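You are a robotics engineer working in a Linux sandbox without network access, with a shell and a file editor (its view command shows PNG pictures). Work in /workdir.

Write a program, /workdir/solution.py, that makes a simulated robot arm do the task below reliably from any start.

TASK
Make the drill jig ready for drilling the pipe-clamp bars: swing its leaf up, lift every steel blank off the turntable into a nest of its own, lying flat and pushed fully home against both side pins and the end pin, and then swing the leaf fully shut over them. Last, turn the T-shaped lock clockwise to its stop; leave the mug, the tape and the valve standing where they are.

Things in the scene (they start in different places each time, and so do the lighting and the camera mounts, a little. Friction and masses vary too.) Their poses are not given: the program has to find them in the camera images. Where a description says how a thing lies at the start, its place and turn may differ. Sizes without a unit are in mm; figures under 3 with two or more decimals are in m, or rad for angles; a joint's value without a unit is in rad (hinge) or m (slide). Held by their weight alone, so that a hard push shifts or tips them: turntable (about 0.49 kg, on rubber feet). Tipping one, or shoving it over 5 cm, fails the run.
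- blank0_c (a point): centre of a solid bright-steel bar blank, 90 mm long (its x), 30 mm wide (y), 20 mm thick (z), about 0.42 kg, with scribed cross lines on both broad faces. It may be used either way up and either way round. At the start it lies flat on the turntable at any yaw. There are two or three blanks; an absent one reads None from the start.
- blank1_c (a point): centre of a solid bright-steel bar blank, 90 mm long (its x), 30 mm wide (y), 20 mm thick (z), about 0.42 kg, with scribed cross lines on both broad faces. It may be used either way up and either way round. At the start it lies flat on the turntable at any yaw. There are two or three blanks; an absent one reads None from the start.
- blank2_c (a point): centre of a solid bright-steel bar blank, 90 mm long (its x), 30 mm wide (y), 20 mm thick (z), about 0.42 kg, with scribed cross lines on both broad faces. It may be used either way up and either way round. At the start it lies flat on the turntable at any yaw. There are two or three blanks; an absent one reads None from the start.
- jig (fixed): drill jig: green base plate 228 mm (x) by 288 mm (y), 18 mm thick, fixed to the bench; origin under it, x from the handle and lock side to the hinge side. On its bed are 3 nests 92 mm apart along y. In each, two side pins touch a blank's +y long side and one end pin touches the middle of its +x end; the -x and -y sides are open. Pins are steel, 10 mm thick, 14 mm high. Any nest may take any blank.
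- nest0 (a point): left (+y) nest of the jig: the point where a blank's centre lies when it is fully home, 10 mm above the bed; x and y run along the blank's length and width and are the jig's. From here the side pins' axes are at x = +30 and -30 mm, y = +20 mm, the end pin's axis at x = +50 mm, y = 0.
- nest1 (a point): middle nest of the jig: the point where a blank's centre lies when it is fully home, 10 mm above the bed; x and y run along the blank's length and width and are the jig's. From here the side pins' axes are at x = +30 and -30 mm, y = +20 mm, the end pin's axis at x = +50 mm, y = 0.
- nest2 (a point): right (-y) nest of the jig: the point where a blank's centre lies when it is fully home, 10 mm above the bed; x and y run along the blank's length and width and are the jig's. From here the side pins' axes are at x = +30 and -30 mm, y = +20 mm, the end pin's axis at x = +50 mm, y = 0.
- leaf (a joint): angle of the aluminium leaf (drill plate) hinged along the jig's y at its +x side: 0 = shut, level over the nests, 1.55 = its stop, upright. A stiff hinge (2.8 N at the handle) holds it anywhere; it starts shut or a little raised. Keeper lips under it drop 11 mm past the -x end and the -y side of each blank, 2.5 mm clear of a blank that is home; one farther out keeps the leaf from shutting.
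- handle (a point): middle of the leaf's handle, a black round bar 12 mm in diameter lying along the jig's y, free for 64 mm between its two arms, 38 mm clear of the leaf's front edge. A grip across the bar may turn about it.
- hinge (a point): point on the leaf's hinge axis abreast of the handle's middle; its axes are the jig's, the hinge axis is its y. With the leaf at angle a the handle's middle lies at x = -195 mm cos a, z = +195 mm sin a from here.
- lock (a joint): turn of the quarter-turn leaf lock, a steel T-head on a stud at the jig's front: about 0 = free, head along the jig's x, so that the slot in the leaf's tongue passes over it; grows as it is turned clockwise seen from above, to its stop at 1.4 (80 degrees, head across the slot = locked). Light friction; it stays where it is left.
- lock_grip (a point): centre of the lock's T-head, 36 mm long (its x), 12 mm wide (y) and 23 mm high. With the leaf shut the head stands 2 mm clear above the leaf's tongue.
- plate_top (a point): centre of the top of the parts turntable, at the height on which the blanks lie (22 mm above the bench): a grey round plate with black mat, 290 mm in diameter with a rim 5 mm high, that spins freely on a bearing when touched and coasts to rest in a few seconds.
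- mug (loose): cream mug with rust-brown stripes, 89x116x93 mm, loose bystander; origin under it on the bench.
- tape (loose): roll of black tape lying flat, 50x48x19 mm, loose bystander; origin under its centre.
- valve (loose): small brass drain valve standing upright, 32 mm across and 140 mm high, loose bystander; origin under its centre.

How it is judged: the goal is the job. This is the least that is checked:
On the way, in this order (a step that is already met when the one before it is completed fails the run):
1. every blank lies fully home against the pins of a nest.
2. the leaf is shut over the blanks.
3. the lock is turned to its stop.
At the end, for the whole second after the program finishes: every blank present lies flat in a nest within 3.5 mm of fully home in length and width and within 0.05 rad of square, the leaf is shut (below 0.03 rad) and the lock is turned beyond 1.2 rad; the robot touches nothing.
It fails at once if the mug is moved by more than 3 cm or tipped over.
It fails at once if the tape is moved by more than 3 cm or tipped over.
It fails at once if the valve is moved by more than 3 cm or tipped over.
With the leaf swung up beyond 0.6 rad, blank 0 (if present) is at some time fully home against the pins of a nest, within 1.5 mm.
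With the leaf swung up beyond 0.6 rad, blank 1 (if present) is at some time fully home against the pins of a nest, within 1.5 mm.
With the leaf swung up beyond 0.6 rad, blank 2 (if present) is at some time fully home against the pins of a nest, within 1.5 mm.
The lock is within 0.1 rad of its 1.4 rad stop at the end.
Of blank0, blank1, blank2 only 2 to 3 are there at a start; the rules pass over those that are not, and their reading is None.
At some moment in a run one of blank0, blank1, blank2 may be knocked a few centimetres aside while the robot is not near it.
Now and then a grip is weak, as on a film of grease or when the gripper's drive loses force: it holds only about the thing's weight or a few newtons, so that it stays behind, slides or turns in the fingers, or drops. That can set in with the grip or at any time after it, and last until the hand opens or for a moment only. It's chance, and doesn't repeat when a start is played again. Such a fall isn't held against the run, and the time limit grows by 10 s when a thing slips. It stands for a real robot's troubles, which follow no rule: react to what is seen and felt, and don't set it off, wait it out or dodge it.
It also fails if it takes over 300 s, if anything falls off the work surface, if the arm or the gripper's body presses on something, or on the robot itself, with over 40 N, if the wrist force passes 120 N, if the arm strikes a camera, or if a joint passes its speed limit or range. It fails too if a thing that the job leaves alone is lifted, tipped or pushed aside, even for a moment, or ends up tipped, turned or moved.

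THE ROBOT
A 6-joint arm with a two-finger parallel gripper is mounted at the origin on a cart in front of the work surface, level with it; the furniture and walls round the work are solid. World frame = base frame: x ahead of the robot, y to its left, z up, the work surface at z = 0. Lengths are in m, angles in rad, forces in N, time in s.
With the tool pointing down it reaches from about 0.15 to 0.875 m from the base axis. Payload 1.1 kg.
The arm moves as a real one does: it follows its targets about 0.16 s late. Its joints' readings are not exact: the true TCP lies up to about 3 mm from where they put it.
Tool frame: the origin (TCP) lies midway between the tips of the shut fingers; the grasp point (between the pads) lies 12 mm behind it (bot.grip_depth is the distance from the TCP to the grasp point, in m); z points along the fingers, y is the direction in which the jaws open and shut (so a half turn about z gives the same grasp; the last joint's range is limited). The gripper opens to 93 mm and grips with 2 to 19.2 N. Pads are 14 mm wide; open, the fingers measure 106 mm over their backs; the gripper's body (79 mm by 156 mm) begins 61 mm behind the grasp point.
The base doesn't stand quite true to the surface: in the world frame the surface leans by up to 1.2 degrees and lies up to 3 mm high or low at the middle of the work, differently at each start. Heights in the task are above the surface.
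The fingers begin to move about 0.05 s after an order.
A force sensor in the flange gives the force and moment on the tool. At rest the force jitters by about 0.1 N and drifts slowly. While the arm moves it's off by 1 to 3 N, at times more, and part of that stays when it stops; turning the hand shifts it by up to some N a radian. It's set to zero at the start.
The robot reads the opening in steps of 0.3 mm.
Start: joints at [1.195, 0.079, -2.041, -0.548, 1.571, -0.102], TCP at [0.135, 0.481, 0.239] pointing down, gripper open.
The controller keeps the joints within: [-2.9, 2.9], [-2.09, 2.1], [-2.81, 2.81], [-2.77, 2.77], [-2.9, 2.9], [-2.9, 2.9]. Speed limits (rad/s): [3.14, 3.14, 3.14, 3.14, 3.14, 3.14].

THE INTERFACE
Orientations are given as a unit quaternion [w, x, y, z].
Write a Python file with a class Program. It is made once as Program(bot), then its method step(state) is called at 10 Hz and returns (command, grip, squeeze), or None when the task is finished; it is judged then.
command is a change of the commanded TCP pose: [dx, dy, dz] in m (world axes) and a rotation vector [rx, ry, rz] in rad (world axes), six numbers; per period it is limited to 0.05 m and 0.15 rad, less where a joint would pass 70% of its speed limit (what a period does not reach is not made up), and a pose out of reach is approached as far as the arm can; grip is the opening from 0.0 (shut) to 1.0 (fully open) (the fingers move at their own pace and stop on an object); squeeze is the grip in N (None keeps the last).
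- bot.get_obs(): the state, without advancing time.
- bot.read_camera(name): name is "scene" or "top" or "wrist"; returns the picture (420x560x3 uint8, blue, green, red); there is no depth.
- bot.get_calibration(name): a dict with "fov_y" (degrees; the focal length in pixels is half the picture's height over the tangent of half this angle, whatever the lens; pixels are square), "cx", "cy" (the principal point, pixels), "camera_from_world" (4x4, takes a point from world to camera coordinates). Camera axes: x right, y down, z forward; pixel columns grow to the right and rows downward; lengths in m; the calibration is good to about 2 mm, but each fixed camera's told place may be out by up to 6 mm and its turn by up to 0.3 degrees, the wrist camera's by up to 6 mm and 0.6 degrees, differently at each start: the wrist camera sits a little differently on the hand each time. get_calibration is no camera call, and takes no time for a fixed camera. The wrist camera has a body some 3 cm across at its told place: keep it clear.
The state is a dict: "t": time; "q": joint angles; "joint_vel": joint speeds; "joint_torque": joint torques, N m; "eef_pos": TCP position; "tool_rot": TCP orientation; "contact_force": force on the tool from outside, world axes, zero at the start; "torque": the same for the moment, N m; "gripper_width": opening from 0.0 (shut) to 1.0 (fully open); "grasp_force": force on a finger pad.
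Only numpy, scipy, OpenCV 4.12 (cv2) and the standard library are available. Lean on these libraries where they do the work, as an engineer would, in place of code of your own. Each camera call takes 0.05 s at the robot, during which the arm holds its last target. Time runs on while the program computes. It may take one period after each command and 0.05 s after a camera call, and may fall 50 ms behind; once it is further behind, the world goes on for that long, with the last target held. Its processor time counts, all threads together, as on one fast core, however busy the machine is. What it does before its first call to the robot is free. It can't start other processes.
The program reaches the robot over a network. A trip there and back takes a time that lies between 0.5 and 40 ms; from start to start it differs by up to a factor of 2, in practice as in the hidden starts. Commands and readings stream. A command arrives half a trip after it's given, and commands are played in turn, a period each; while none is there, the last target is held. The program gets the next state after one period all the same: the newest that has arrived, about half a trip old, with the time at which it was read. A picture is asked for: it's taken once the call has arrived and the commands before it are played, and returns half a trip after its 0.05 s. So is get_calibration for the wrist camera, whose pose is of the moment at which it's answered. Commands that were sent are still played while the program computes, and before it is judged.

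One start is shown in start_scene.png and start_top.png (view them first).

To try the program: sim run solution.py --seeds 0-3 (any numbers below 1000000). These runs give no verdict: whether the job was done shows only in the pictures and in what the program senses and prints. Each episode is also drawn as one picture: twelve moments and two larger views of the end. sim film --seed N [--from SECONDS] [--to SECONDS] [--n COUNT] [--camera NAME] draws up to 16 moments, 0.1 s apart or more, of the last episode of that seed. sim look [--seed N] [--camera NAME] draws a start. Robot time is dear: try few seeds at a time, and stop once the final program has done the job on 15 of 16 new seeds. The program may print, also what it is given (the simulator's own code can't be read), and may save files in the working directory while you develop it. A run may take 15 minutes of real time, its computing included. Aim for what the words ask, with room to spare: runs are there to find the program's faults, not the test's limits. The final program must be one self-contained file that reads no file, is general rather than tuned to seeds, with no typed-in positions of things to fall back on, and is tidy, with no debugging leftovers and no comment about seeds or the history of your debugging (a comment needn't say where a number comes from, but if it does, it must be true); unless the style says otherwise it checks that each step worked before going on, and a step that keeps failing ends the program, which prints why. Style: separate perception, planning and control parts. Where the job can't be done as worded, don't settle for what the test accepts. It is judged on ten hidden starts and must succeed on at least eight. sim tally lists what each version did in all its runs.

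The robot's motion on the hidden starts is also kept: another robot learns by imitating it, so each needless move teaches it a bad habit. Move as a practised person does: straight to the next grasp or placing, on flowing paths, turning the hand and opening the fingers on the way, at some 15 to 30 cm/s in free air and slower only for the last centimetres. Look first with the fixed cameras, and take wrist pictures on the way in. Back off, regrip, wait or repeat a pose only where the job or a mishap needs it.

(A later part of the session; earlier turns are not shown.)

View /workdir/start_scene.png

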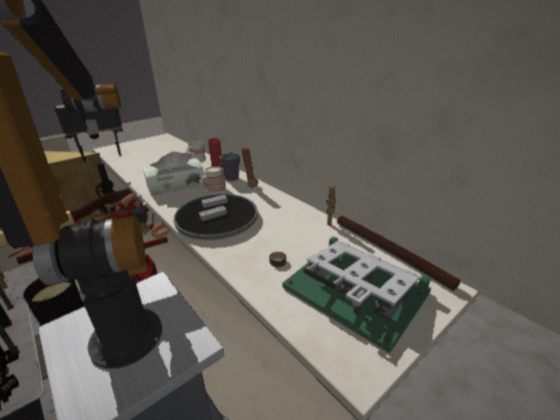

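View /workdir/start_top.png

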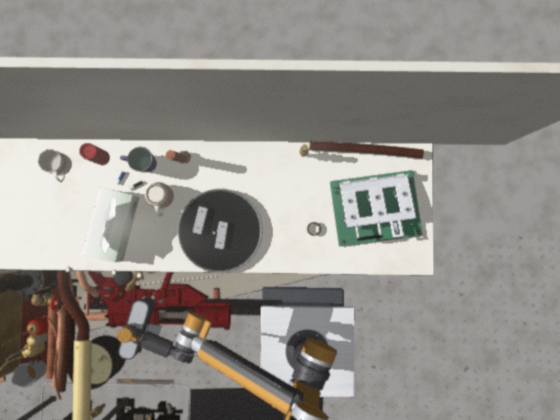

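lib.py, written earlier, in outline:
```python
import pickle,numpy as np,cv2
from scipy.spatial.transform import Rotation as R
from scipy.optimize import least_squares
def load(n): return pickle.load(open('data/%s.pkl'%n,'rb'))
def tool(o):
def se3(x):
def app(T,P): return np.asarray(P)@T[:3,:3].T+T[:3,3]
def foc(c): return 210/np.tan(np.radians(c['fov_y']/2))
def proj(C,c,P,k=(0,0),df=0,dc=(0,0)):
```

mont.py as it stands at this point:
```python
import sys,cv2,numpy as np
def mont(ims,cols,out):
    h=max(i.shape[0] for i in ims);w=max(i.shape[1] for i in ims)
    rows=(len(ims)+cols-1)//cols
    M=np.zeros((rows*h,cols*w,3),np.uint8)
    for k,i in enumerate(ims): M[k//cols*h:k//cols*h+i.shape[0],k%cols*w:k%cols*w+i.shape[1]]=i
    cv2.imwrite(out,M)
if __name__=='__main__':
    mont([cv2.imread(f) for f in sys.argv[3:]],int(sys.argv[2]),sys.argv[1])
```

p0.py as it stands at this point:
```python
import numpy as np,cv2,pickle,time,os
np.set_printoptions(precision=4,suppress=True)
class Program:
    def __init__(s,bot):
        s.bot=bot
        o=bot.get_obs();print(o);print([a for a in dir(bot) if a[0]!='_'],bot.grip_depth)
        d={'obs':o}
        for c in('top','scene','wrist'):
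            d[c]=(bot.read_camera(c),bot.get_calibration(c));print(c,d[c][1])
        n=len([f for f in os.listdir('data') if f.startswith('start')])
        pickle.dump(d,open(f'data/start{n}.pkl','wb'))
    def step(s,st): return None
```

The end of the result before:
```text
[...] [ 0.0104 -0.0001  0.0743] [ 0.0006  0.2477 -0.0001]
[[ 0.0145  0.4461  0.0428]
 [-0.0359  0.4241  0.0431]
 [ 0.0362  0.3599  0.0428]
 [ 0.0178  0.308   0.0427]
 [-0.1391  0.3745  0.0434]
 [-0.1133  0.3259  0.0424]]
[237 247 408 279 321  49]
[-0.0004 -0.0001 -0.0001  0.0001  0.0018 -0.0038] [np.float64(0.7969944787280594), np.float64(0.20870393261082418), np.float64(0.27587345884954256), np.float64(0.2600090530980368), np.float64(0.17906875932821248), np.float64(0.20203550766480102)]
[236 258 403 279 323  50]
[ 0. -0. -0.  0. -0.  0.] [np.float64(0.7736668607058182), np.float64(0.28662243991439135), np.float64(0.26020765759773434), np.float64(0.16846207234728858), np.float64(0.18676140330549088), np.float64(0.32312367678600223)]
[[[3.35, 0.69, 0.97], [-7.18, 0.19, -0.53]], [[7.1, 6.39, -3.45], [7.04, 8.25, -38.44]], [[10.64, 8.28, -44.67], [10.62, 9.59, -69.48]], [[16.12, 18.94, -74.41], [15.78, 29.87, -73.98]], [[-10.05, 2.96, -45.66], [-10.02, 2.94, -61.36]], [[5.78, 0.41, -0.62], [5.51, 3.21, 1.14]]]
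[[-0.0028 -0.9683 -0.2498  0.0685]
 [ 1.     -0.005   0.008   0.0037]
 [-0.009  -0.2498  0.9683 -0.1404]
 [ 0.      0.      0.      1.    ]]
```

```bash
cd /workdir; cat > solution.py <<'E'
"""Load a drill jig: raise its leaf, seat the steel blanks, shut the leaf, turn the lock.

Parts: shapes of the things, PERCEPTION (pictures to poses), PLANNING (poses to paths),
CONTROL (paths and force feedback to commands) and the TASK that ties them together.
Lengths are in m, angles in rad, forces in N. A "frame" is a 4x4 matrix. A "pose" of the
hand is [x, y, z, yaw, lean_x, lean_y]: the TCP, the heading of the tool's x axis, and a
level rotation vector that leans the hand away from pointing straight down.
"""
from functools import cached_property
from itertools import product

import cv2
import numpy as np
from scipy.interpolate import BSpline
from scipy.optimize import least_squares
from scipy.spatial.transform import Rotation

cv2.setNumThreads(1)

MM = 1e-3
PERIOD = 0.1
UP = np.array([0.0, 0.0, 1.0])


class Failure(Exception):
    """A step that cannot be done; the text says why."""


def frame(xyz=(0, 0, 0), rotvec=(0, 0, 0)):
    result = np.eye(4)
    result[:3, :3] = cv2.Rodrigues(np.array(rotvec, float))[0]
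    result[:3, 3] = xyz
    return result


def apply(transform, points):
    return np.asarray(points) @ transform[:3, :3].T + transform[:3, 3]


def relative(base, other):
    return np.linalg.solve(base, other)


def heading(transform):
    return np.arctan2(transform[1, 0], transform[0, 0])


def distance(a, b):
    return np.linalg.norm(a[:3, 3] - b[:3, 3])


def unit(vectors):
    return vectors / np.maximum(np.linalg.norm(vectors, axis=-1, keepdims=True), 1e-12)


def wrap(angle, period=2 * np.pi):
    return (angle + period / 2) % period - period / 2


def hand_frame(state):
    return frame(state["eef_pos"], Rotation.from_quat(state["tool_rot"], scalar_first=True).as_rotvec())


# ======================================================================================
# SHAPES, each in the thing's own frame
# ======================================================================================

def edge(start, end, outward, count):
    """Samples of a straight edge: (point, point just along the edge, point just outside it)."""
    start, end = np.array(start, float), np.array(end, float)
    points = start + np.outer((np.arange(count) + 0.5) / count, end - start)
    return np.stack([points, points + MM * unit(end - start), points + MM * np.array(outward)], axis=1)


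def rectangle(centre, half_x, half_y, count_x, count_y):
    sides = [edge((-half_x, s * half_y, 0), (half_x, s * half_y, 0), (0, s, 0), count_x) for s in (1, -1)]
    ends = [edge((s * half_x, -half_y, 0), (s * half_x, half_y, 0), (s, 0, 0), count_y) for s in (1, -1)]
    return np.vstack(sides + ends) + centre


BLANK_HALF = np.array([45, 15, 10]) * MM
BLANK_MARKS = np.array([[27.5, 0, 10], [-27.5, 0, 10]]) * MM
BLANK_OUTLINE = rectangle((0, 0, 9.6 * MM), 44.8 * MM, 14.8 * MM, 14, 6)
TABLE_RADIUS, TABLE_TOP = 145 * MM, 22 * MM
VALVE_HALF = np.array([18, 18, 70]) * MM

# The jig's frame lies on the bench under the middle nest.
BED = 18 * MM
PLATE_HALF = np.array([114, 144]) * MM
NESTS = np.array([[0, 92, 28], [0, 0, 28], [0, -92, 28]]) * MM
PINS = (NESTS[:, None] + np.array([[50, 0, -3], [30, 20, -3], [-30, 20, -3]]) * MM).reshape(-1, 3)
PIN_HALF = np.array([5, 5, 7]) * MM
LOCK = np.array([-77, -46, 61]) * MM
LOCK_HALF = np.array([18, 6, 11.5]) * MM
LOCK_STOP = 1.4
HINGE = np.array([95, 0, 44.5]) * MM
PLATE_OUTLINE = rectangle((-1 * MM, 0, 17 * MM), 113.3 * MM, 143.2 * MM, 22, 26)
STRIP_OUTLINES = np.vstack([rectangle((0, y, BED), 52 * MM, 20 * MM, 10, 5) for y in NESTS[:, 1]])

# The leaf's frame lies on the hinge axis.
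HANDLE = np.array([-195, 45.5, 0]) * MM
HANDLE_WIDTH = 12 * MM
BUSHINGS = np.array([[x, y, 7.4] for x in (-64.7, -119.7) for y in (92, 0, -92)]) * MM

# The finger on the tool's +y side, with the jaws shut, as the wrist camera sees it.
MAX_OPENING = 93 * MM
FINGER_OUTLINE = np.vstack([
    edge(np.array(a) * MM, np.array(b) * MM, outward, count) for a, b, outward, count in (
        ((4.0, 0.3, -0.3), (-4.5, 0.3, -0.3), (0, -1, 0), 4),
        ((5.7, 1.0, -0.2), (5.7, 2.6, 0.6), (1, 0, 0), 2),
        ((7.05, 6.6, -7.0), (7.05, 8.1, -36.0), (0, 1, 0), 10),
        ((10.6, 8.4, -47.0), (10.6, 9.45, -67.0), (0, 1, 0), 8),
        ((16.0, 17.0, -74.2), (16.0, 29.0, -74.2), (1, 0, 0), 5),
        ((-10.05, 2.95, -47.0), (-10.05, 2.95, -57.0), (0, -1, 0), 5))])
FINGER_SILHOUETTE = np.array([
    (-6.5, 0, 0), (6.5, 0, 0), (7.5, 6.4, -2), (7, 8.3, -38.4), (10.6, 8.3, -44.7), (10.6, 9.6, -69.5),
    (16, 10, -74), (16, 31, -74), (16, 36, -100), (-10, 3, -90), (-10, 3, -45.5), (-6.6, 0, -44)]) * MM
PALM_SILHOUETTE = np.array([(17, -78, -88), (17, 78, -88), (0, 78, -110), (0, -78, -110)]) * MM


def both_fingers(points, opening):
    moved = points + (0, opening / 2, 0)
    return moved, moved * (1, -1, 1)


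# ======================================================================================
# PERCEPTION
# ======================================================================================

class View:
    """A picture and the camera that took it."""

    def __init__(self, image, lens, camera):
        self.image = image
        self.focal = image.shape[0] / 2 / np.tan(np.radians(lens["fov_y"]) / 2)
        self.centre = np.array([lens["cx"], lens["cy"]])
        self.place(camera)

    def place(self, camera):
        self.origin = camera[:3, 3]
        self.from_world = np.linalg.inv(camera)

    @cached_property
    def grey(self):
        return cv2.cvtColor(self.image, cv2.COLOR_BGR2GRAY).astype(np.float32)

    @cached_property
    def shade(self):
        """Log brightness: a step in it is a contrast, whatever the lighting."""
        return cv2.log(self.grey + 20)

    @cached_property
    def green(self):
        """Greenness, which shadows leave nearly unchanged."""
        b, g, r = cv2.split(self.image.astype(np.float32))
        return (g - (r + b) / 2) / ((r + g + b) / 3 + 12)

    def project(self, points):
        local = apply(self.from_world, points)
        return local[..., :2] / np.maximum(local[..., 2:], 1e-3) * self.focal + self.centre

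    def rays(self, pixels):
        return np.c_[(pixels - self.centre) / self.focal, np.ones(len(pixels))] @ self.from_world[:3, :3]

    @staticmethod
    def sample(channel, pixels):
        grid = pixels.reshape(-1, pixels.shape[-2], 2).astype(np.float32)
        values = cv2.remap(channel, grid, None, cv2.INTER_LINEAR, borderMode=cv2.BORDER_REPLICATE)
        return values.reshape(pixels.shape[:-1] + channel.shape[2:])

    def plan_view(self, channel, xs, ys, z):
        """The channel resampled on a level grid; rows run along x and columns along y."""
        return self.sample(channel, self.project(np.stack(np.broadcast_arrays(xs[:, None], ys, z), axis=-1)))

    def inside(self, pixels, border=4):
        return np.all((pixels > border) & (pixels < np.array(self.image.shape[1::-1]) - 1 - border), axis=-1)

    def normals(self, outline):
        """Pixels of edge samples and the unit normals that point outward there."""
        pixels, along, outside = np.moveaxis(self.project(outline), 1, 0)
        normals = unit(along - pixels)[:, ::-1] * (1, -1)
        return pixels, normals * np.where(np.sum(normals * (outside - pixels), axis=1) < 0, -1, 1)[:, None]

    def match_edges(self, channel, outline, reach, sign, least):
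        """Look up to `reach` pixels across each edge sample for a step of at least `least`.

        `sign` is that of the step going outward, 0 for either. Returns which samples found a
        step, where, and the normals.
        """
        pixels, normals = self.normals(outline)
        offsets = np.arange(-reach - 2, reach + 3)
        lines = pixels[:, None] + offsets[:, None] * normals[:, None]
        sideways = (normals[:, ::-1] * (1, -1))[:, None]
        profiles = np.mean([self.sample(channel, lines + k * sideways) for k in (-1.5, 0, 1.5)], axis=0)
        steps = profiles[:, 2:] - profiles[:, :-2]
        steps = steps * sign if sign else np.abs(steps)
        best = 1 + np.argmax((steps * (1 - 0.4 * (offsets[1:-1] / reach) ** 2))[:, 1:-1], axis=1)
        before, peak, after = (steps[np.arange(len(best)), best + k] for k in (-1, 0, 1))
        shift = np.clip((after - before) / np.maximum(2 * (2 * peak - before - after), 1e-6), -1, 1)
        found = (peak > least) & self.inside(pixels)
        return found, (pixels + (offsets[best + 1] + shift)[:, None] * normals)[found], normals[found]

    def best_shift(self, channel, outline, shifts, sign, gap):
        """Of the given shifts of an outline, the one with most contrast `gap` pixels either side."""
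        normals = self.normals(outline)[1]
        pixels = self.project(outline[:, 0] + shifts[:, None])
        steps = self.sample(channel, pixels + gap * normals) - self.sample(channel, pixels - gap * normals)
        return shifts[np.argmax(np.sum(np.clip(sign * steps, -0.5, 0.5) * self.inside(pixels), axis=1))]


class WristView(View):
    """A wrist picture, part of which shows the gripper."""

    def __init__(self, image, lens, hand, mount, opening):
        super().__init__(image, lens, hand @ mount)
        self.hand, self.opening = hand, opening

    @cached_property
    def gripper_mask(self):
        mask = np.zeros(self.image.shape[:2], np.uint8)
        for shape in (*both_fingers(FINGER_SILHOUETTE, self.opening), PALM_SILHOUETTE):
            cv2.fillPoly(mask, [np.round(self.project(apply(self.hand, shape))).astype(np.int32)], 1)
        return cv2.dilate(mask, np.ones((7, 7), np.uint8))

    def sees(self, points, boxes=()):
        """Which points are in the picture and hidden neither by the gripper nor by a box."""
        pixels = self.project(points)
        seen = self.inside(pixels) & (self.sample(self.gripper_mask, pixels) == 0)
        for box, half in boxes:
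            to_box = np.linalg.inv(box)
            eye = apply(to_box, self.origin)
            sight = apply(to_box, points) - eye + 1e-9
            near, far = (-half - eye) / sight, (half - eye) / sight
            enter, leave = np.minimum(near, far).max(axis=-1), np.maximum(near, far).min(axis=-1)
            seen &= (enter > leave) | (enter > 1) | (leave < 0)
        return seen

    @cached_property
    def darkness(self):
        """By what share each pixel of a small feature is darker than its surroundings."""
        smooth = cv2.GaussianBlur(self.grey, (3, 3), 0.6)
        around = cv2.morphologyEx(smooth, cv2.MORPH_CLOSE, np.ones((19, 19), np.uint8))
        return (around - smooth) / (around + 25)

    @cached_property
    def dots(self):
        """Centres of small round dark spots."""
        solid = cv2.morphologyEx(self.darkness, cv2.MORPH_OPEN, np.ones((3, 3), np.uint8))
        local_peak = cv2.dilate(solid, np.ones((9, 9), np.uint8))
        mask = ((solid > 0.17) & (solid > 0.4 * local_peak)).astype(np.uint8)
        _, labels, stats, _ = cv2.connectedComponentsWithStats(mask)
        width, height, area = stats[:, 2:].T
        round_enough = (area > 0.5 * width * height) & (np.maximum(width, height) < 2.2 * np.minimum(width, height))
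        centres = []
        for label in np.flatnonzero(round_enough & (area >= 9) & (area < 400)):
            u, v, w, h = stats[label, :4]
            window = np.s_[v:v + h, u:u + w]
            moments = cv2.moments(np.where(labels[window] == label, self.darkness[window], np.float32(0)))
            centres.append((u + moments["m10"] / moments["m00"], v + moments["m01"] / moments["m00"]))
        return np.array(centres).reshape(-1, 2)

    def match_dots(self, points, reach):
        """Which points have a dark spot within `reach` pixels, and those spots."""
        if not len(self.dots):
            return np.zeros(len(points), bool), self.dots
        gaps = np.linalg.norm(self.project(points)[:, None] - self.dots, axis=2)
        found = gaps.min(axis=1) < reach
        return found, self.dots[gaps.argmin(axis=1)[found]]


def robust_fit(residuals, start, prior):
    """Minimise robust residuals plus `prior @ x`; returns x and its covariance."""
    def cost(x):
        r = residuals(x)
        return np.concatenate([r / (1 + (r / 1.5) ** 2) ** 0.35, prior @ x])

    offset = np.ones(len(start))  # keeps the solver's relative difference step away from zero
    result = least_squares(lambda y: cost(y - offset), start + offset, method="lm",
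                           xtol=1e-6, ftol=1e-3, max_nfev=6 * len(start))
    return result.x - offset, np.linalg.inv(result.jac.T @ result.jac)


def across(view, points, pixels, normals):
    return np.sum((view.project(points) - pixels) * normals, axis=1)


class Cameras:
    """Takes pictures, and finds how the wrist camera sits on the hand from the fingers it shows."""

    EXPOSURE = 0.05

    def __init__(self, bot):
        self.bot = bot
        self.lens = bot.get_calibration("wrist")
        self.told_mount = relative(hand_frame(bot.get_obs()), np.linalg.inv(self.lens["camera_from_world"]))
        self.mount_error = np.zeros(6)
        self.finger_views = []

    @property
    def mount(self):
        return self.told_mount @ frame(self.mount_error[:3], self.mount_error[3:])

    def fixed(self, name):
        lens = self.bot.get_calibration(name)
        return View(self.bot.read_camera(name), lens, np.linalg.inv(lens["camera_from_world"]))

    def wrist(self):
        """A wrist picture, with the hand's frame interpolated to the moment it was taken."""
        before = self.bot.get_obs()
        image = self.bot.read_camera("wrist")
        after = self.bot.get_obs()
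        share = np.clip(1 - self.EXPOSURE / max(after["t"] - before["t"], 1e-3), 0, 1)
        motion = relative(hand_frame(before), hand_frame(after))
        turn = Rotation.from_matrix(motion[:3, :3]).as_rotvec()
        hand = hand_frame(before) @ frame(share * motion[:3, 3], share * turn)
        opening = MAX_OPENING * ((1 - share) * before["gripper_width"] + share * after["gripper_width"])
        return WristView(image, self.lens, hand, self.mount, opening)

    def calibrate(self, view):
        """Fit the mount to the outline of the fingers in this and the earlier such views."""
        told = View(view.image, self.lens, self.told_mount)
        self.finger_views.append((told.shade, np.vstack(both_fingers(FINGER_OUTLINE, view.opening))))
        if len(self.finger_views) == 1:
            shifts = np.array(list(product(np.arange(-7.5, 8, 1.25) * MM, repeat=3)))
            shift = told.best_shift(*self.finger_views[0], shifts, sign=1, gap=3)
            self.mount_error[:3] = -shift @ self.told_mount[:3, :3]
        prior = np.diag(1 / np.array([3 * MM] * 3 + [0.005] * 3))
        for reach in (5, 2):
            told.place(self.mount)
            matches = []
            for shade, outline in self.finger_views:
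                found, pixels, normals = told.match_edges(shade, outline, reach, 1, 0.15)
                matches.append((outline[found, 0], pixels, normals))
            points, pixels, normals = (np.vstack(part) for part in zip(*matches))

            def residuals(x):
                told.place(self.told_mount @ frame(x[:3], x[3:]))
                return across(told, points, pixels, normals) / 0.6

            self.mount_error, _ = robust_fit(residuals, self.mount_error, prior)
        view.place(view.hand @ self.mount)


class Jig:
    """The jig's frame, how sure it is, and the leaf's angle."""

    def __init__(self, base):
        self.base = base
        self.covariance = np.diag(np.array([8 * MM, 8 * MM, 4 * MM, 0.012, 0.012, 0.03]) ** 2)
        self.seen_closely = False
        self.leaf = 0.2

    def leaf_frame(self, angle=None):
        return self.base @ frame(HINGE, (0, self.leaf if angle is None else angle, 0))

    def nest(self, index):
        return self.base @ frame(NESTS[index])

    def height(self, point):
        return (point - self.base[:3, 3]) @ self.base[:3, 2]

    def leaf_boxes(self):
        """The plate with its keeper lips, and the strip that holds the handle and the tongue."""
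        leaf = self.leaf_frame()
        return [(leaf @ frame((-73 * MM, 0, -4 * MM)), np.array([79, 115, 12]) * MM),
                (leaf @ frame((-177 * MM, 12 * MM, 0)), np.array([28, 76, 6]) * MM)]

    def lock_box(self):
        return self.base @ frame(LOCK * (1, 1, 0.5)), LOCK_HALF + (0, 2 * MM, LOCK[2] / 2)

    def pin_boxes(self):
        return [(self.base @ frame(pin), PIN_HALF) for pin in PINS]

    def observe(self, view, blanks, leaf_range=None):
        """Refit to a wrist view, the leaf too if `leaf_range` bounds it. True if enough was seen."""
        # The plate's rim is an edge from green to something else; the nests' steel strips, the reverse.
        outline = np.vstack([PLATE_OUTLINE, STRIP_OUTLINES[:, [0, 1, 0]] * 2 - STRIP_OUTLINES[:, [0, 1, 2]]])
        if self.leaf < 1.0:
            outline = PLATE_OUTLINE
        hiding = [self.lock_box(), *self.leaf_boxes(), *((blank, BLANK_HALF + MM) for blank in blanks)]
        hiding += [(self.base @ frame((HINGE[0], y, 30 * MM)), np.array([14, 14, 28]) * MM) for y in (0.132, -0.132)]
        outline = outline[view.sees(apply(self.base, outline[:, 0]), hiding)]
        enough = len(outline) >= 20
        start, reach = np.zeros(7), 5
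        if enough and not self.seen_closely:
            shifts = np.array([(x, y, 0) for x, y in product(np.arange(-21, 22, 3) * MM, repeat=2)])
            shift = view.best_shift(view.green, apply(self.base, outline), shifts, sign=-1, gap=4)
            start[:3], reach = shift @ self.base[:3, :3], 8
        drift = np.diag(np.array([1.2 * MM] * 3 + [0.002] * 3) ** 2)
        prior = np.zeros((7, 7))
        prior[:6, :6] = np.linalg.cholesky(np.linalg.inv(self.covariance + drift)).T
        prior[6, 6] = 1 / 0.05
        x, covariance, support = start, None, 0
        if enough:
            x, covariance, support = self._fit(view, outline, x, prior, reach, bushing_reach=0)
        if leaf_range is not None:
            self.leaf = self._search_leaf(view, self.base @ frame(x[:3], x[3:6]), *leaf_range)
        if support < 16:
            return False
        x, covariance, support = self._fit(view, outline, x, prior, 3, bushing_reach=9 * (self.leaf < 0.7))
        self.base = self.base @ frame(x[:3], x[3:6])
        self.covariance, self.seen_closely = covariance[:6, :6], True
        self.leaf += x[6]
        return True

    def _fit(self, view, outline, start, prior, reach, bushing_reach):
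        def frames(x):
            base = self.base @ frame(x[:3], x[3:6])
            return base, base @ frame(HINGE, (0, self.leaf + x[6], 0))

        base, leaf = frames(start)
        found, pixels, normals = view.match_edges(view.green, apply(base, outline), reach, -1, 0.1)
        points, bushings, dots = outline[found, 0], BUSHINGS[:0], np.zeros((0, 2))
        if bushing_reach:
            paired, dots = view.match_dots(apply(leaf, BUSHINGS), bushing_reach)
            bushings = BUSHINGS[paired]

        def residuals(x):
            base, leaf = frames(x)
            return np.concatenate([across(view, apply(base, points), pixels, normals) / 0.7,
                                   (view.project(apply(leaf, bushings)) - dots).ravel() / 0.35])

        x, covariance = robust_fit(residuals, start, prior)
        return x, covariance, np.sum(np.abs(residuals(x)) < 2)

    @staticmethod
    def _search_leaf(view, base, low, high):
        """The angle at which the black handle and the bushings' holes fit the picture best."""
        angles = np.arange(max(low, 0.0), min(high, 1.55) + 0.005, 0.01)
        leaves = [base @ frame(HINGE, (0, angle, 0)) for angle in angles]
        bar = np.array([apply(leaf, HANDLE + np.outer(np.linspace(-35, 35, 11) * MM, (0, 1, 0))) for leaf in leaves])
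        beside = 9 * MM * unit(np.cross(bar - view.origin, base[:3, 1]))
        left, middle, right = (view.sample(view.shade, view.project(bar + k * beside)) for k in (-1, 0, 1))
        contrast = np.clip(np.minimum(left, right) - middle, 0, 0.6)
        score = 2 * np.mean(contrast * view.sees(bar), axis=1)
        if len(view.dots):
            holes = view.project(np.array([apply(leaf, BUSHINGS) for leaf in leaves]))
            gaps = np.linalg.norm(holes[:, :, None] - view.dots, axis=3).min(axis=2)
            score += 0.4 * np.sum(np.exp(-(gaps / 6) ** 2), axis=1) * (angles < 0.9)
        return angles[np.argmax(score)] if score.max() > 0.3 else (angles[0] + angles[-1]) / 2


def fit_blank(view, guess, lean=0.15):
    """Fit a blank's frame to its scribed marks and the edges of its top; None if they do not bear it out."""
    prior = np.diag(1 / np.array([0.02, 0.02, 0.02, lean / 2, lean, 0.2]))
    outline = BLANK_OUTLINE[view.sees(apply(guess, BLANK_OUTLINE[:, 0]))]
    if len(outline) < 10:
        return None
    paired, dots = view.match_dots(apply(guess, BLANK_MARKS), 10)
    x = np.zeros(6)
    for reach in (5, 2):
        found, pixels, normals = view.match_edges(view.shade, apply(guess @ frame(x[:3], x[3:]), outline),
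                                                  reach, 0, 0.06)

        def residuals(x):
            blank = guess @ frame(x[:3], x[3:])
            return np.concatenate([across(view, apply(blank, outline[found, 0]), pixels, normals) / 0.8,
                                   (view.project(apply(blank, BLANK_MARKS[paired])) - dots).ravel() / 0.25])

        x, _ = robust_fit(residuals, x, prior)
    support = np.sum(np.abs(residuals(x)[:found.sum()]) < 1.8)
    return guess @ frame(x[:3], x[3:]) if paired.any() and support > 0.4 * len(outline) else None


def find_blanks(view, jig, highest):
    """Blanks with a broad face up: two dots the right way apart, each with a scribed line through it."""
    if len(view.dots) < 2:
        return []
    normal, eye_height = jig.base[:3, 2], jig.height(view.origin)
    rays = view.rays(view.dots)
    rays = rays[rays @ normal < -0.3]
    rays /= -(rays @ normal)[:, None]
    first, second = (rays[index] for index in np.triu_indices(len(rays), 1))
    depth = 2 * BLANK_MARKS[0, 0] / np.maximum(np.linalg.norm(first - second, axis=1), 1e-6)
    plausible = (eye_height - depth > 0) & (eye_height - depth < highest)
    if not plausible.any():
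        return []
    marks = view.origin + (np.stack([first, second], axis=1) * depth[:, None, None])[plausible]
    length = unit(marks[:, 0] - marks[:, 1])
    width = np.cross(normal, length)
    spans = np.outer((1, -1), np.arange(4.5, 10.6, 1.2)) * MM
    lines = marks[:, :, None, None] + spans[..., None] * width[:, None, None, None]

    def darkness(offset):
        return view.sample(view.darkness, view.project(lines + offset * length[:, None, None, None])).mean(axis=-1)

    on_line = np.max([darkness(k * MM) for k in (-0.6, 0, 0.6)], axis=0)
    contrast = np.sort((on_line - np.maximum(darkness(2.5 * MM), darkness(-2.5 * MM))).reshape(-1, 4))[:, 1]
    blanks = []
    for index in np.argsort(-contrast)[:6]:
        guess = np.eye(4)
        guess[:3] = np.c_[length[index], width[index], normal, marks[index].mean(axis=0) - BLANK_HALF[2] * normal]
        if contrast[index] > 0.03 and all(distance(guess, other) > 18 * MM for other in blanks):
            blank = fit_blank(view, guess)
            if blank is not None:
                blanks.append(blank)
    return blanks


class Layout:
    """Where things are at the start, from the fixed cameras."""

    CELL = 3 * MM

    def __init__(self, top, side):
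        self.top = top
        self.xs, self.ys = np.arange(0.15, 0.95, self.CELL), np.arange(-0.85, 0.85, self.CELL)
        self.jig = self._find_jig()
        self.table = self._find_table()
        self.blanks = self._find_blanks()
        self.wall = self._find_wall()
        self.valve = self._find_valve(side)

    def _peak(self, score):
        row, column = np.unravel_index(np.argmax(score), score.shape)
        return np.array([self.xs[row], self.ys[column]])

    def _find_jig(self):
        mask = (self.top.plan_view(self.top.green, self.xs, self.ys, BED) > 0.16).astype(np.uint8)
        mask = cv2.morphologyEx(mask, cv2.MORPH_OPEN, np.ones((2, 2), np.uint8), anchor=(0, 0))
        mask = cv2.morphologyEx(mask, cv2.MORPH_CLOSE, np.ones((9, 9), np.uint8))
        contours, _ = cv2.findContours(mask, cv2.RETR_EXTERNAL, cv2.CHAIN_APPROX_SIMPLE)
        boxes = [cv2.minAreaRect(contour) for contour in contours]
        misfits = [np.abs(np.sort(box[1]) * self.CELL - 2 * PLATE_HALF).max() for box in boxes]
        if min(misfits, default=1) > 0.05:
            raise Failure("the top camera does not show the jig")
        corners = cv2.boxPoints(boxes[np.argmin(misfits)])[:, ::-1] * self.CELL + (self.xs[0], self.ys[0])
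        short = min(corners[1] - corners[0], corners[2] - corners[1], key=np.linalg.norm)
        guess = frame((*corners.mean(axis=0), 0), (0, 0, wrap(np.arctan2(short[1], short[0]), np.pi)))
        found, pixels, normals = self.top.match_edges(self.top.green, apply(guess, PLATE_OUTLINE), 4, -1, 0.05)

        def moved(x):
            return guess @ frame((x[0], x[1], 0), (0, 0, x[2]))

        x, _ = robust_fit(lambda x: across(self.top, apply(moved(x), PLATE_OUTLINE[found, 0]), pixels, normals) / 0.7,
                          np.zeros(3), np.diag([100.0, 100.0, 20.0]))
        return moved(x)

    def _find_table(self):
        """The centre of a disc that is darker than what surrounds it, all the way round."""
        shade = self.top.plan_view(self.top.shade, self.xs, self.ys, TABLE_TOP)
        x, y = np.mgrid[-55:56, -55:56] * self.CELL
        radius, quarter = np.hypot(x, y) - TABLE_RADIUS, (x > 0) + 2 * (y > 0)
        contrasts = []
        for index in range(4):
            outer, inner = ((np.abs(radius - offset) < 6 * MM) & (quarter == index) for offset in (7 * MM, -7 * MM))
            contrasts.append(cv2.filter2D(shade, -1, outer / outer.sum() - inner / inner.sum()))
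        score = np.mean(contrasts, axis=0) + np.min(contrasts, axis=0)
        if score.max() < 0.4:
            raise Failure("the top camera does not show the turntable")
        return self._peak(score)

    def _find_blanks(self):
        """Bright bars with dark mat on both sides, best first."""
        cell = 2 * MM
        steps = np.arange(-90, 91) * cell
        shade = self.top.plan_view(self.top.shade, self.table[0] + steps, self.table[1] + steps,
                                   TABLE_TOP + 2 * BLANK_HALF[2])
        radius = np.hypot(steps[:, None], steps)
        mat = np.median(shade[radius < TABLE_RADIUS - 0.02])
        bright = np.where(radius < TABLE_RADIUS - 0.01, shade - mat, 0).astype(np.float32)
        x, y = np.mgrid[-28:29, -28:29] * cell
        yaws, scores = np.arange(0, np.pi, np.pi / 36), []
        for yaw in yaws:
            outside = np.maximum(np.abs(x * np.cos(yaw) + y * np.sin(yaw)) - BLANK_HALF[0],
                                 np.abs(y * np.cos(yaw) - x * np.sin(yaw)) - BLANK_HALF[1])
            inner, outer = outside < 0, (outside > 0) & (outside < 8 * MM)
            scores.append(cv2.filter2D(bright, -1, inner / inner.sum() - outer / outer.sum()))
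        scores, blanks = np.array(scores), []
        least = max(0.15, 0.55 * scores.max())
        while scores.max() > least and len(blanks) < 3:
            turn, row, column = np.unravel_index(np.argmax(scores), scores.shape)
            centre = self.table + (steps[row], steps[column])
            blanks.append(frame((*centre, TABLE_TOP + BLANK_HALF[2]), (0, 0, yaws[turn])))
            offsets = np.stack(np.meshgrid(steps - steps[row], steps - steps[column], indexing="ij"), axis=-1)
            scores[:, np.all(np.abs(offsets @ blanks[-1][:2, :2]) < BLANK_HALF[:2] + 12 * MM, axis=-1)] = 0
        if not blanks:
            raise Failure("the top camera shows no blank on the turntable")
        return blanks

    def _find_wall(self):
        """The x at which the bright bench ends behind the work."""
        near = max(self.jig[0, 3] + PLATE_HALF[0], self.table[0] + TABLE_RADIUS) - 0.02
        xs = np.arange(near, near + 0.3, MM)
        ys = np.arange(min(self.jig[1, 3], self.table[1]), max(self.jig[1, 3], self.table[1]) + 0.15, 5 * MM)
        profile = np.percentile(self.top.plan_view(self.top.shade, xs, ys, 0.0), 80, axis=1)
        return xs[4 + np.argmax(profile[:-8] - profile[8:])]

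    def _find_valve(self, side):
        """The upright line of the valve's height that looks most like brass in both cameras."""
        score = 1.0
        for view in (self.top, side):
            image = cv2.GaussianBlur(view.image, (3, 3), 0).astype(np.float32) + 8
            bench = image[view.grey >= np.percentile(view.grey, 90)].mean(axis=0)
            b, g, r = cv2.split(image / bench)
            brass = np.clip(np.minimum(g - b, 2.5 * (g - b) - (r - b)) / (g + 0.05), 0, 0.4).astype(np.float32)
            heights = np.linspace(0.2, 0.95, 6) * 2 * VALVE_HALF[2]
            brass = cv2.dilate(brass, np.ones((3, 3), np.uint8))
            score = score * np.mean([view.plan_view(brass, self.xs, self.ys, z) for z in heights], axis=0)
        middle = (self.jig[:2, 3] + self.table) / 2
        x, y = np.meshgrid(self.xs, self.ys, indexing="ij")
        near_work = (np.hypot(x - middle[0], y - middle[1]) < 0.4) & (x < self.wall) & (x > middle[0] - 0.2)
        return self._peak(cv2.GaussianBlur(score, (0, 0), 2) * near_work)
E
cat > t0.py <<'E'
from lib import *
import solution as S,time,glob
from mont import mont
class Bot:
    def __init__(s,d):s.d=d
    def get_obs(s):return s.d['obs']
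    def get_calibration(s,n):return s.d[n][1]
    def read_camera(s,n):return s.d[n][0]
def pts(im,v,P,c,z=1,o=(0,0)):
    for u in v.project(np.array(P)).reshape(-1,2):cv2.circle(im,tuple(np.round(((u-o+.5)*z-.5)*16).astype(int)),16,c,-1,cv2.LINE_AA,4)
A=[];Bm=[]
for n in range(11):
    b=Bot(pickle.load(open(f'data/start{n}.pkl','rb')));t=time.time();c=S.Cameras(b);v=c.wrist();c.calibrate(v);t1=time.time()
    top,side=c.fixed('top'),c.fixed('scene');L=S.Layout(top,side)
    print(n,'%.2f %.2f'%(t1-t,time.time()-t1),c.mount_error,c.mount[:3,3],L.jig[:2,3],'%.3f'%S.heading(L.jig),L.table,'%.3f'%L.wall,L.valve,len(L.blanks))
    im=cv2.resize(top.image[120:300,150:450],None,fx=2,fy=2);k=(2,(150,120))
    pts(im,top,S.apply(L.jig,S.PLATE_OUTLINE[:,0]),(0,0,255),*k)
    for x in L.blanks:pts(im,top,S.apply(x,S.BLANK_OUTLINE[:,0]),(0,0,255),*k)
    a=np.linspace(0,6.28,40);pts(im,top,np.c_[L.table+.145*np.c_[np.cos(a),np.sin(a)],a*0+.022],(0,0,255),*k)
    pts(im,top,[(L.wall,y,0) for y in np.arange(-.4,.4,.02)],(0,0,255),*k);pts(im,top,[(*L.valve,z) for z in(0,.07,.14)],(255,0,0),*k);A.append(im)
    im=(255*(v.image/255)**.6).astype(np.uint8);im[v.gripper_mask>0,0]+=30;pts(im,v,S.apply(v.hand,np.vstack(S.both_fingers(S.FINGER_OUTLINE[:,0],v.opening))),(0,0,255));Bm.append(im[220:])
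mont(A,3,'m1.png');mont(Bm,3,'m2.png')
E
python3 t0.py
```

View /workdir/m1.png

View /workdir/m2.png

```text
0 0.02 0.23 [-0.0035 -0.0042  0.0011  0.0026  0.0044  0.0052] [ 0.0683  0.0042 -0.1406] [ 0.4849 -0.2439] -0.199 [0.519 0.14 ] 0.724 [ 0.669 -0.007] 3
1 0.02 0.19 [-0.0036 -0.0072 -0.0071 -0.0047  0.0005  0.0055] [ 0.0732  0.0042 -0.1477] [ 0.5137 -0.1596] -0.165 [0.549 0.182] 0.728 [0.675 0.02 ] 3
2 0.02 0.19 [ 0.0004 -0.0056 -0.0046 -0.0047  0.0064  0.009 ] [ 0.071   0.0082 -0.1458] [0.465  0.2452] 0.178 [ 0.492 -0.13 ] 0.715 [0.657 0.035] 2
3 0.02 0.20 [ 0.0008 -0.0051 -0.0088  0.0001  0.0049  0.0147] [ 0.0715  0.0086 -0.15  ] [ 0.4805 -0.1911] -0.141 [0.486 0.194] 0.720 [0.651 0.017] 2
Traceback (most recent call last):
  File "/workdir/t0.py", line 14, in <module>
    top,side=c.fixed('top'),c.fixed('scene');L=S.Layout(top,side)
                                               ~~~~~~~~^^^^^^^^^^
  File "/workdir/solution.py", line 508, in __init__
    self.jig = self._find_jig()
               ~~~~~~~~~~~~~~^^
  File "/workdir/solution.py", line 526, in _find_jig
    raise Failure("the top camera does not show the jig")
solution.Failure: the top camera does not show the jig
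```

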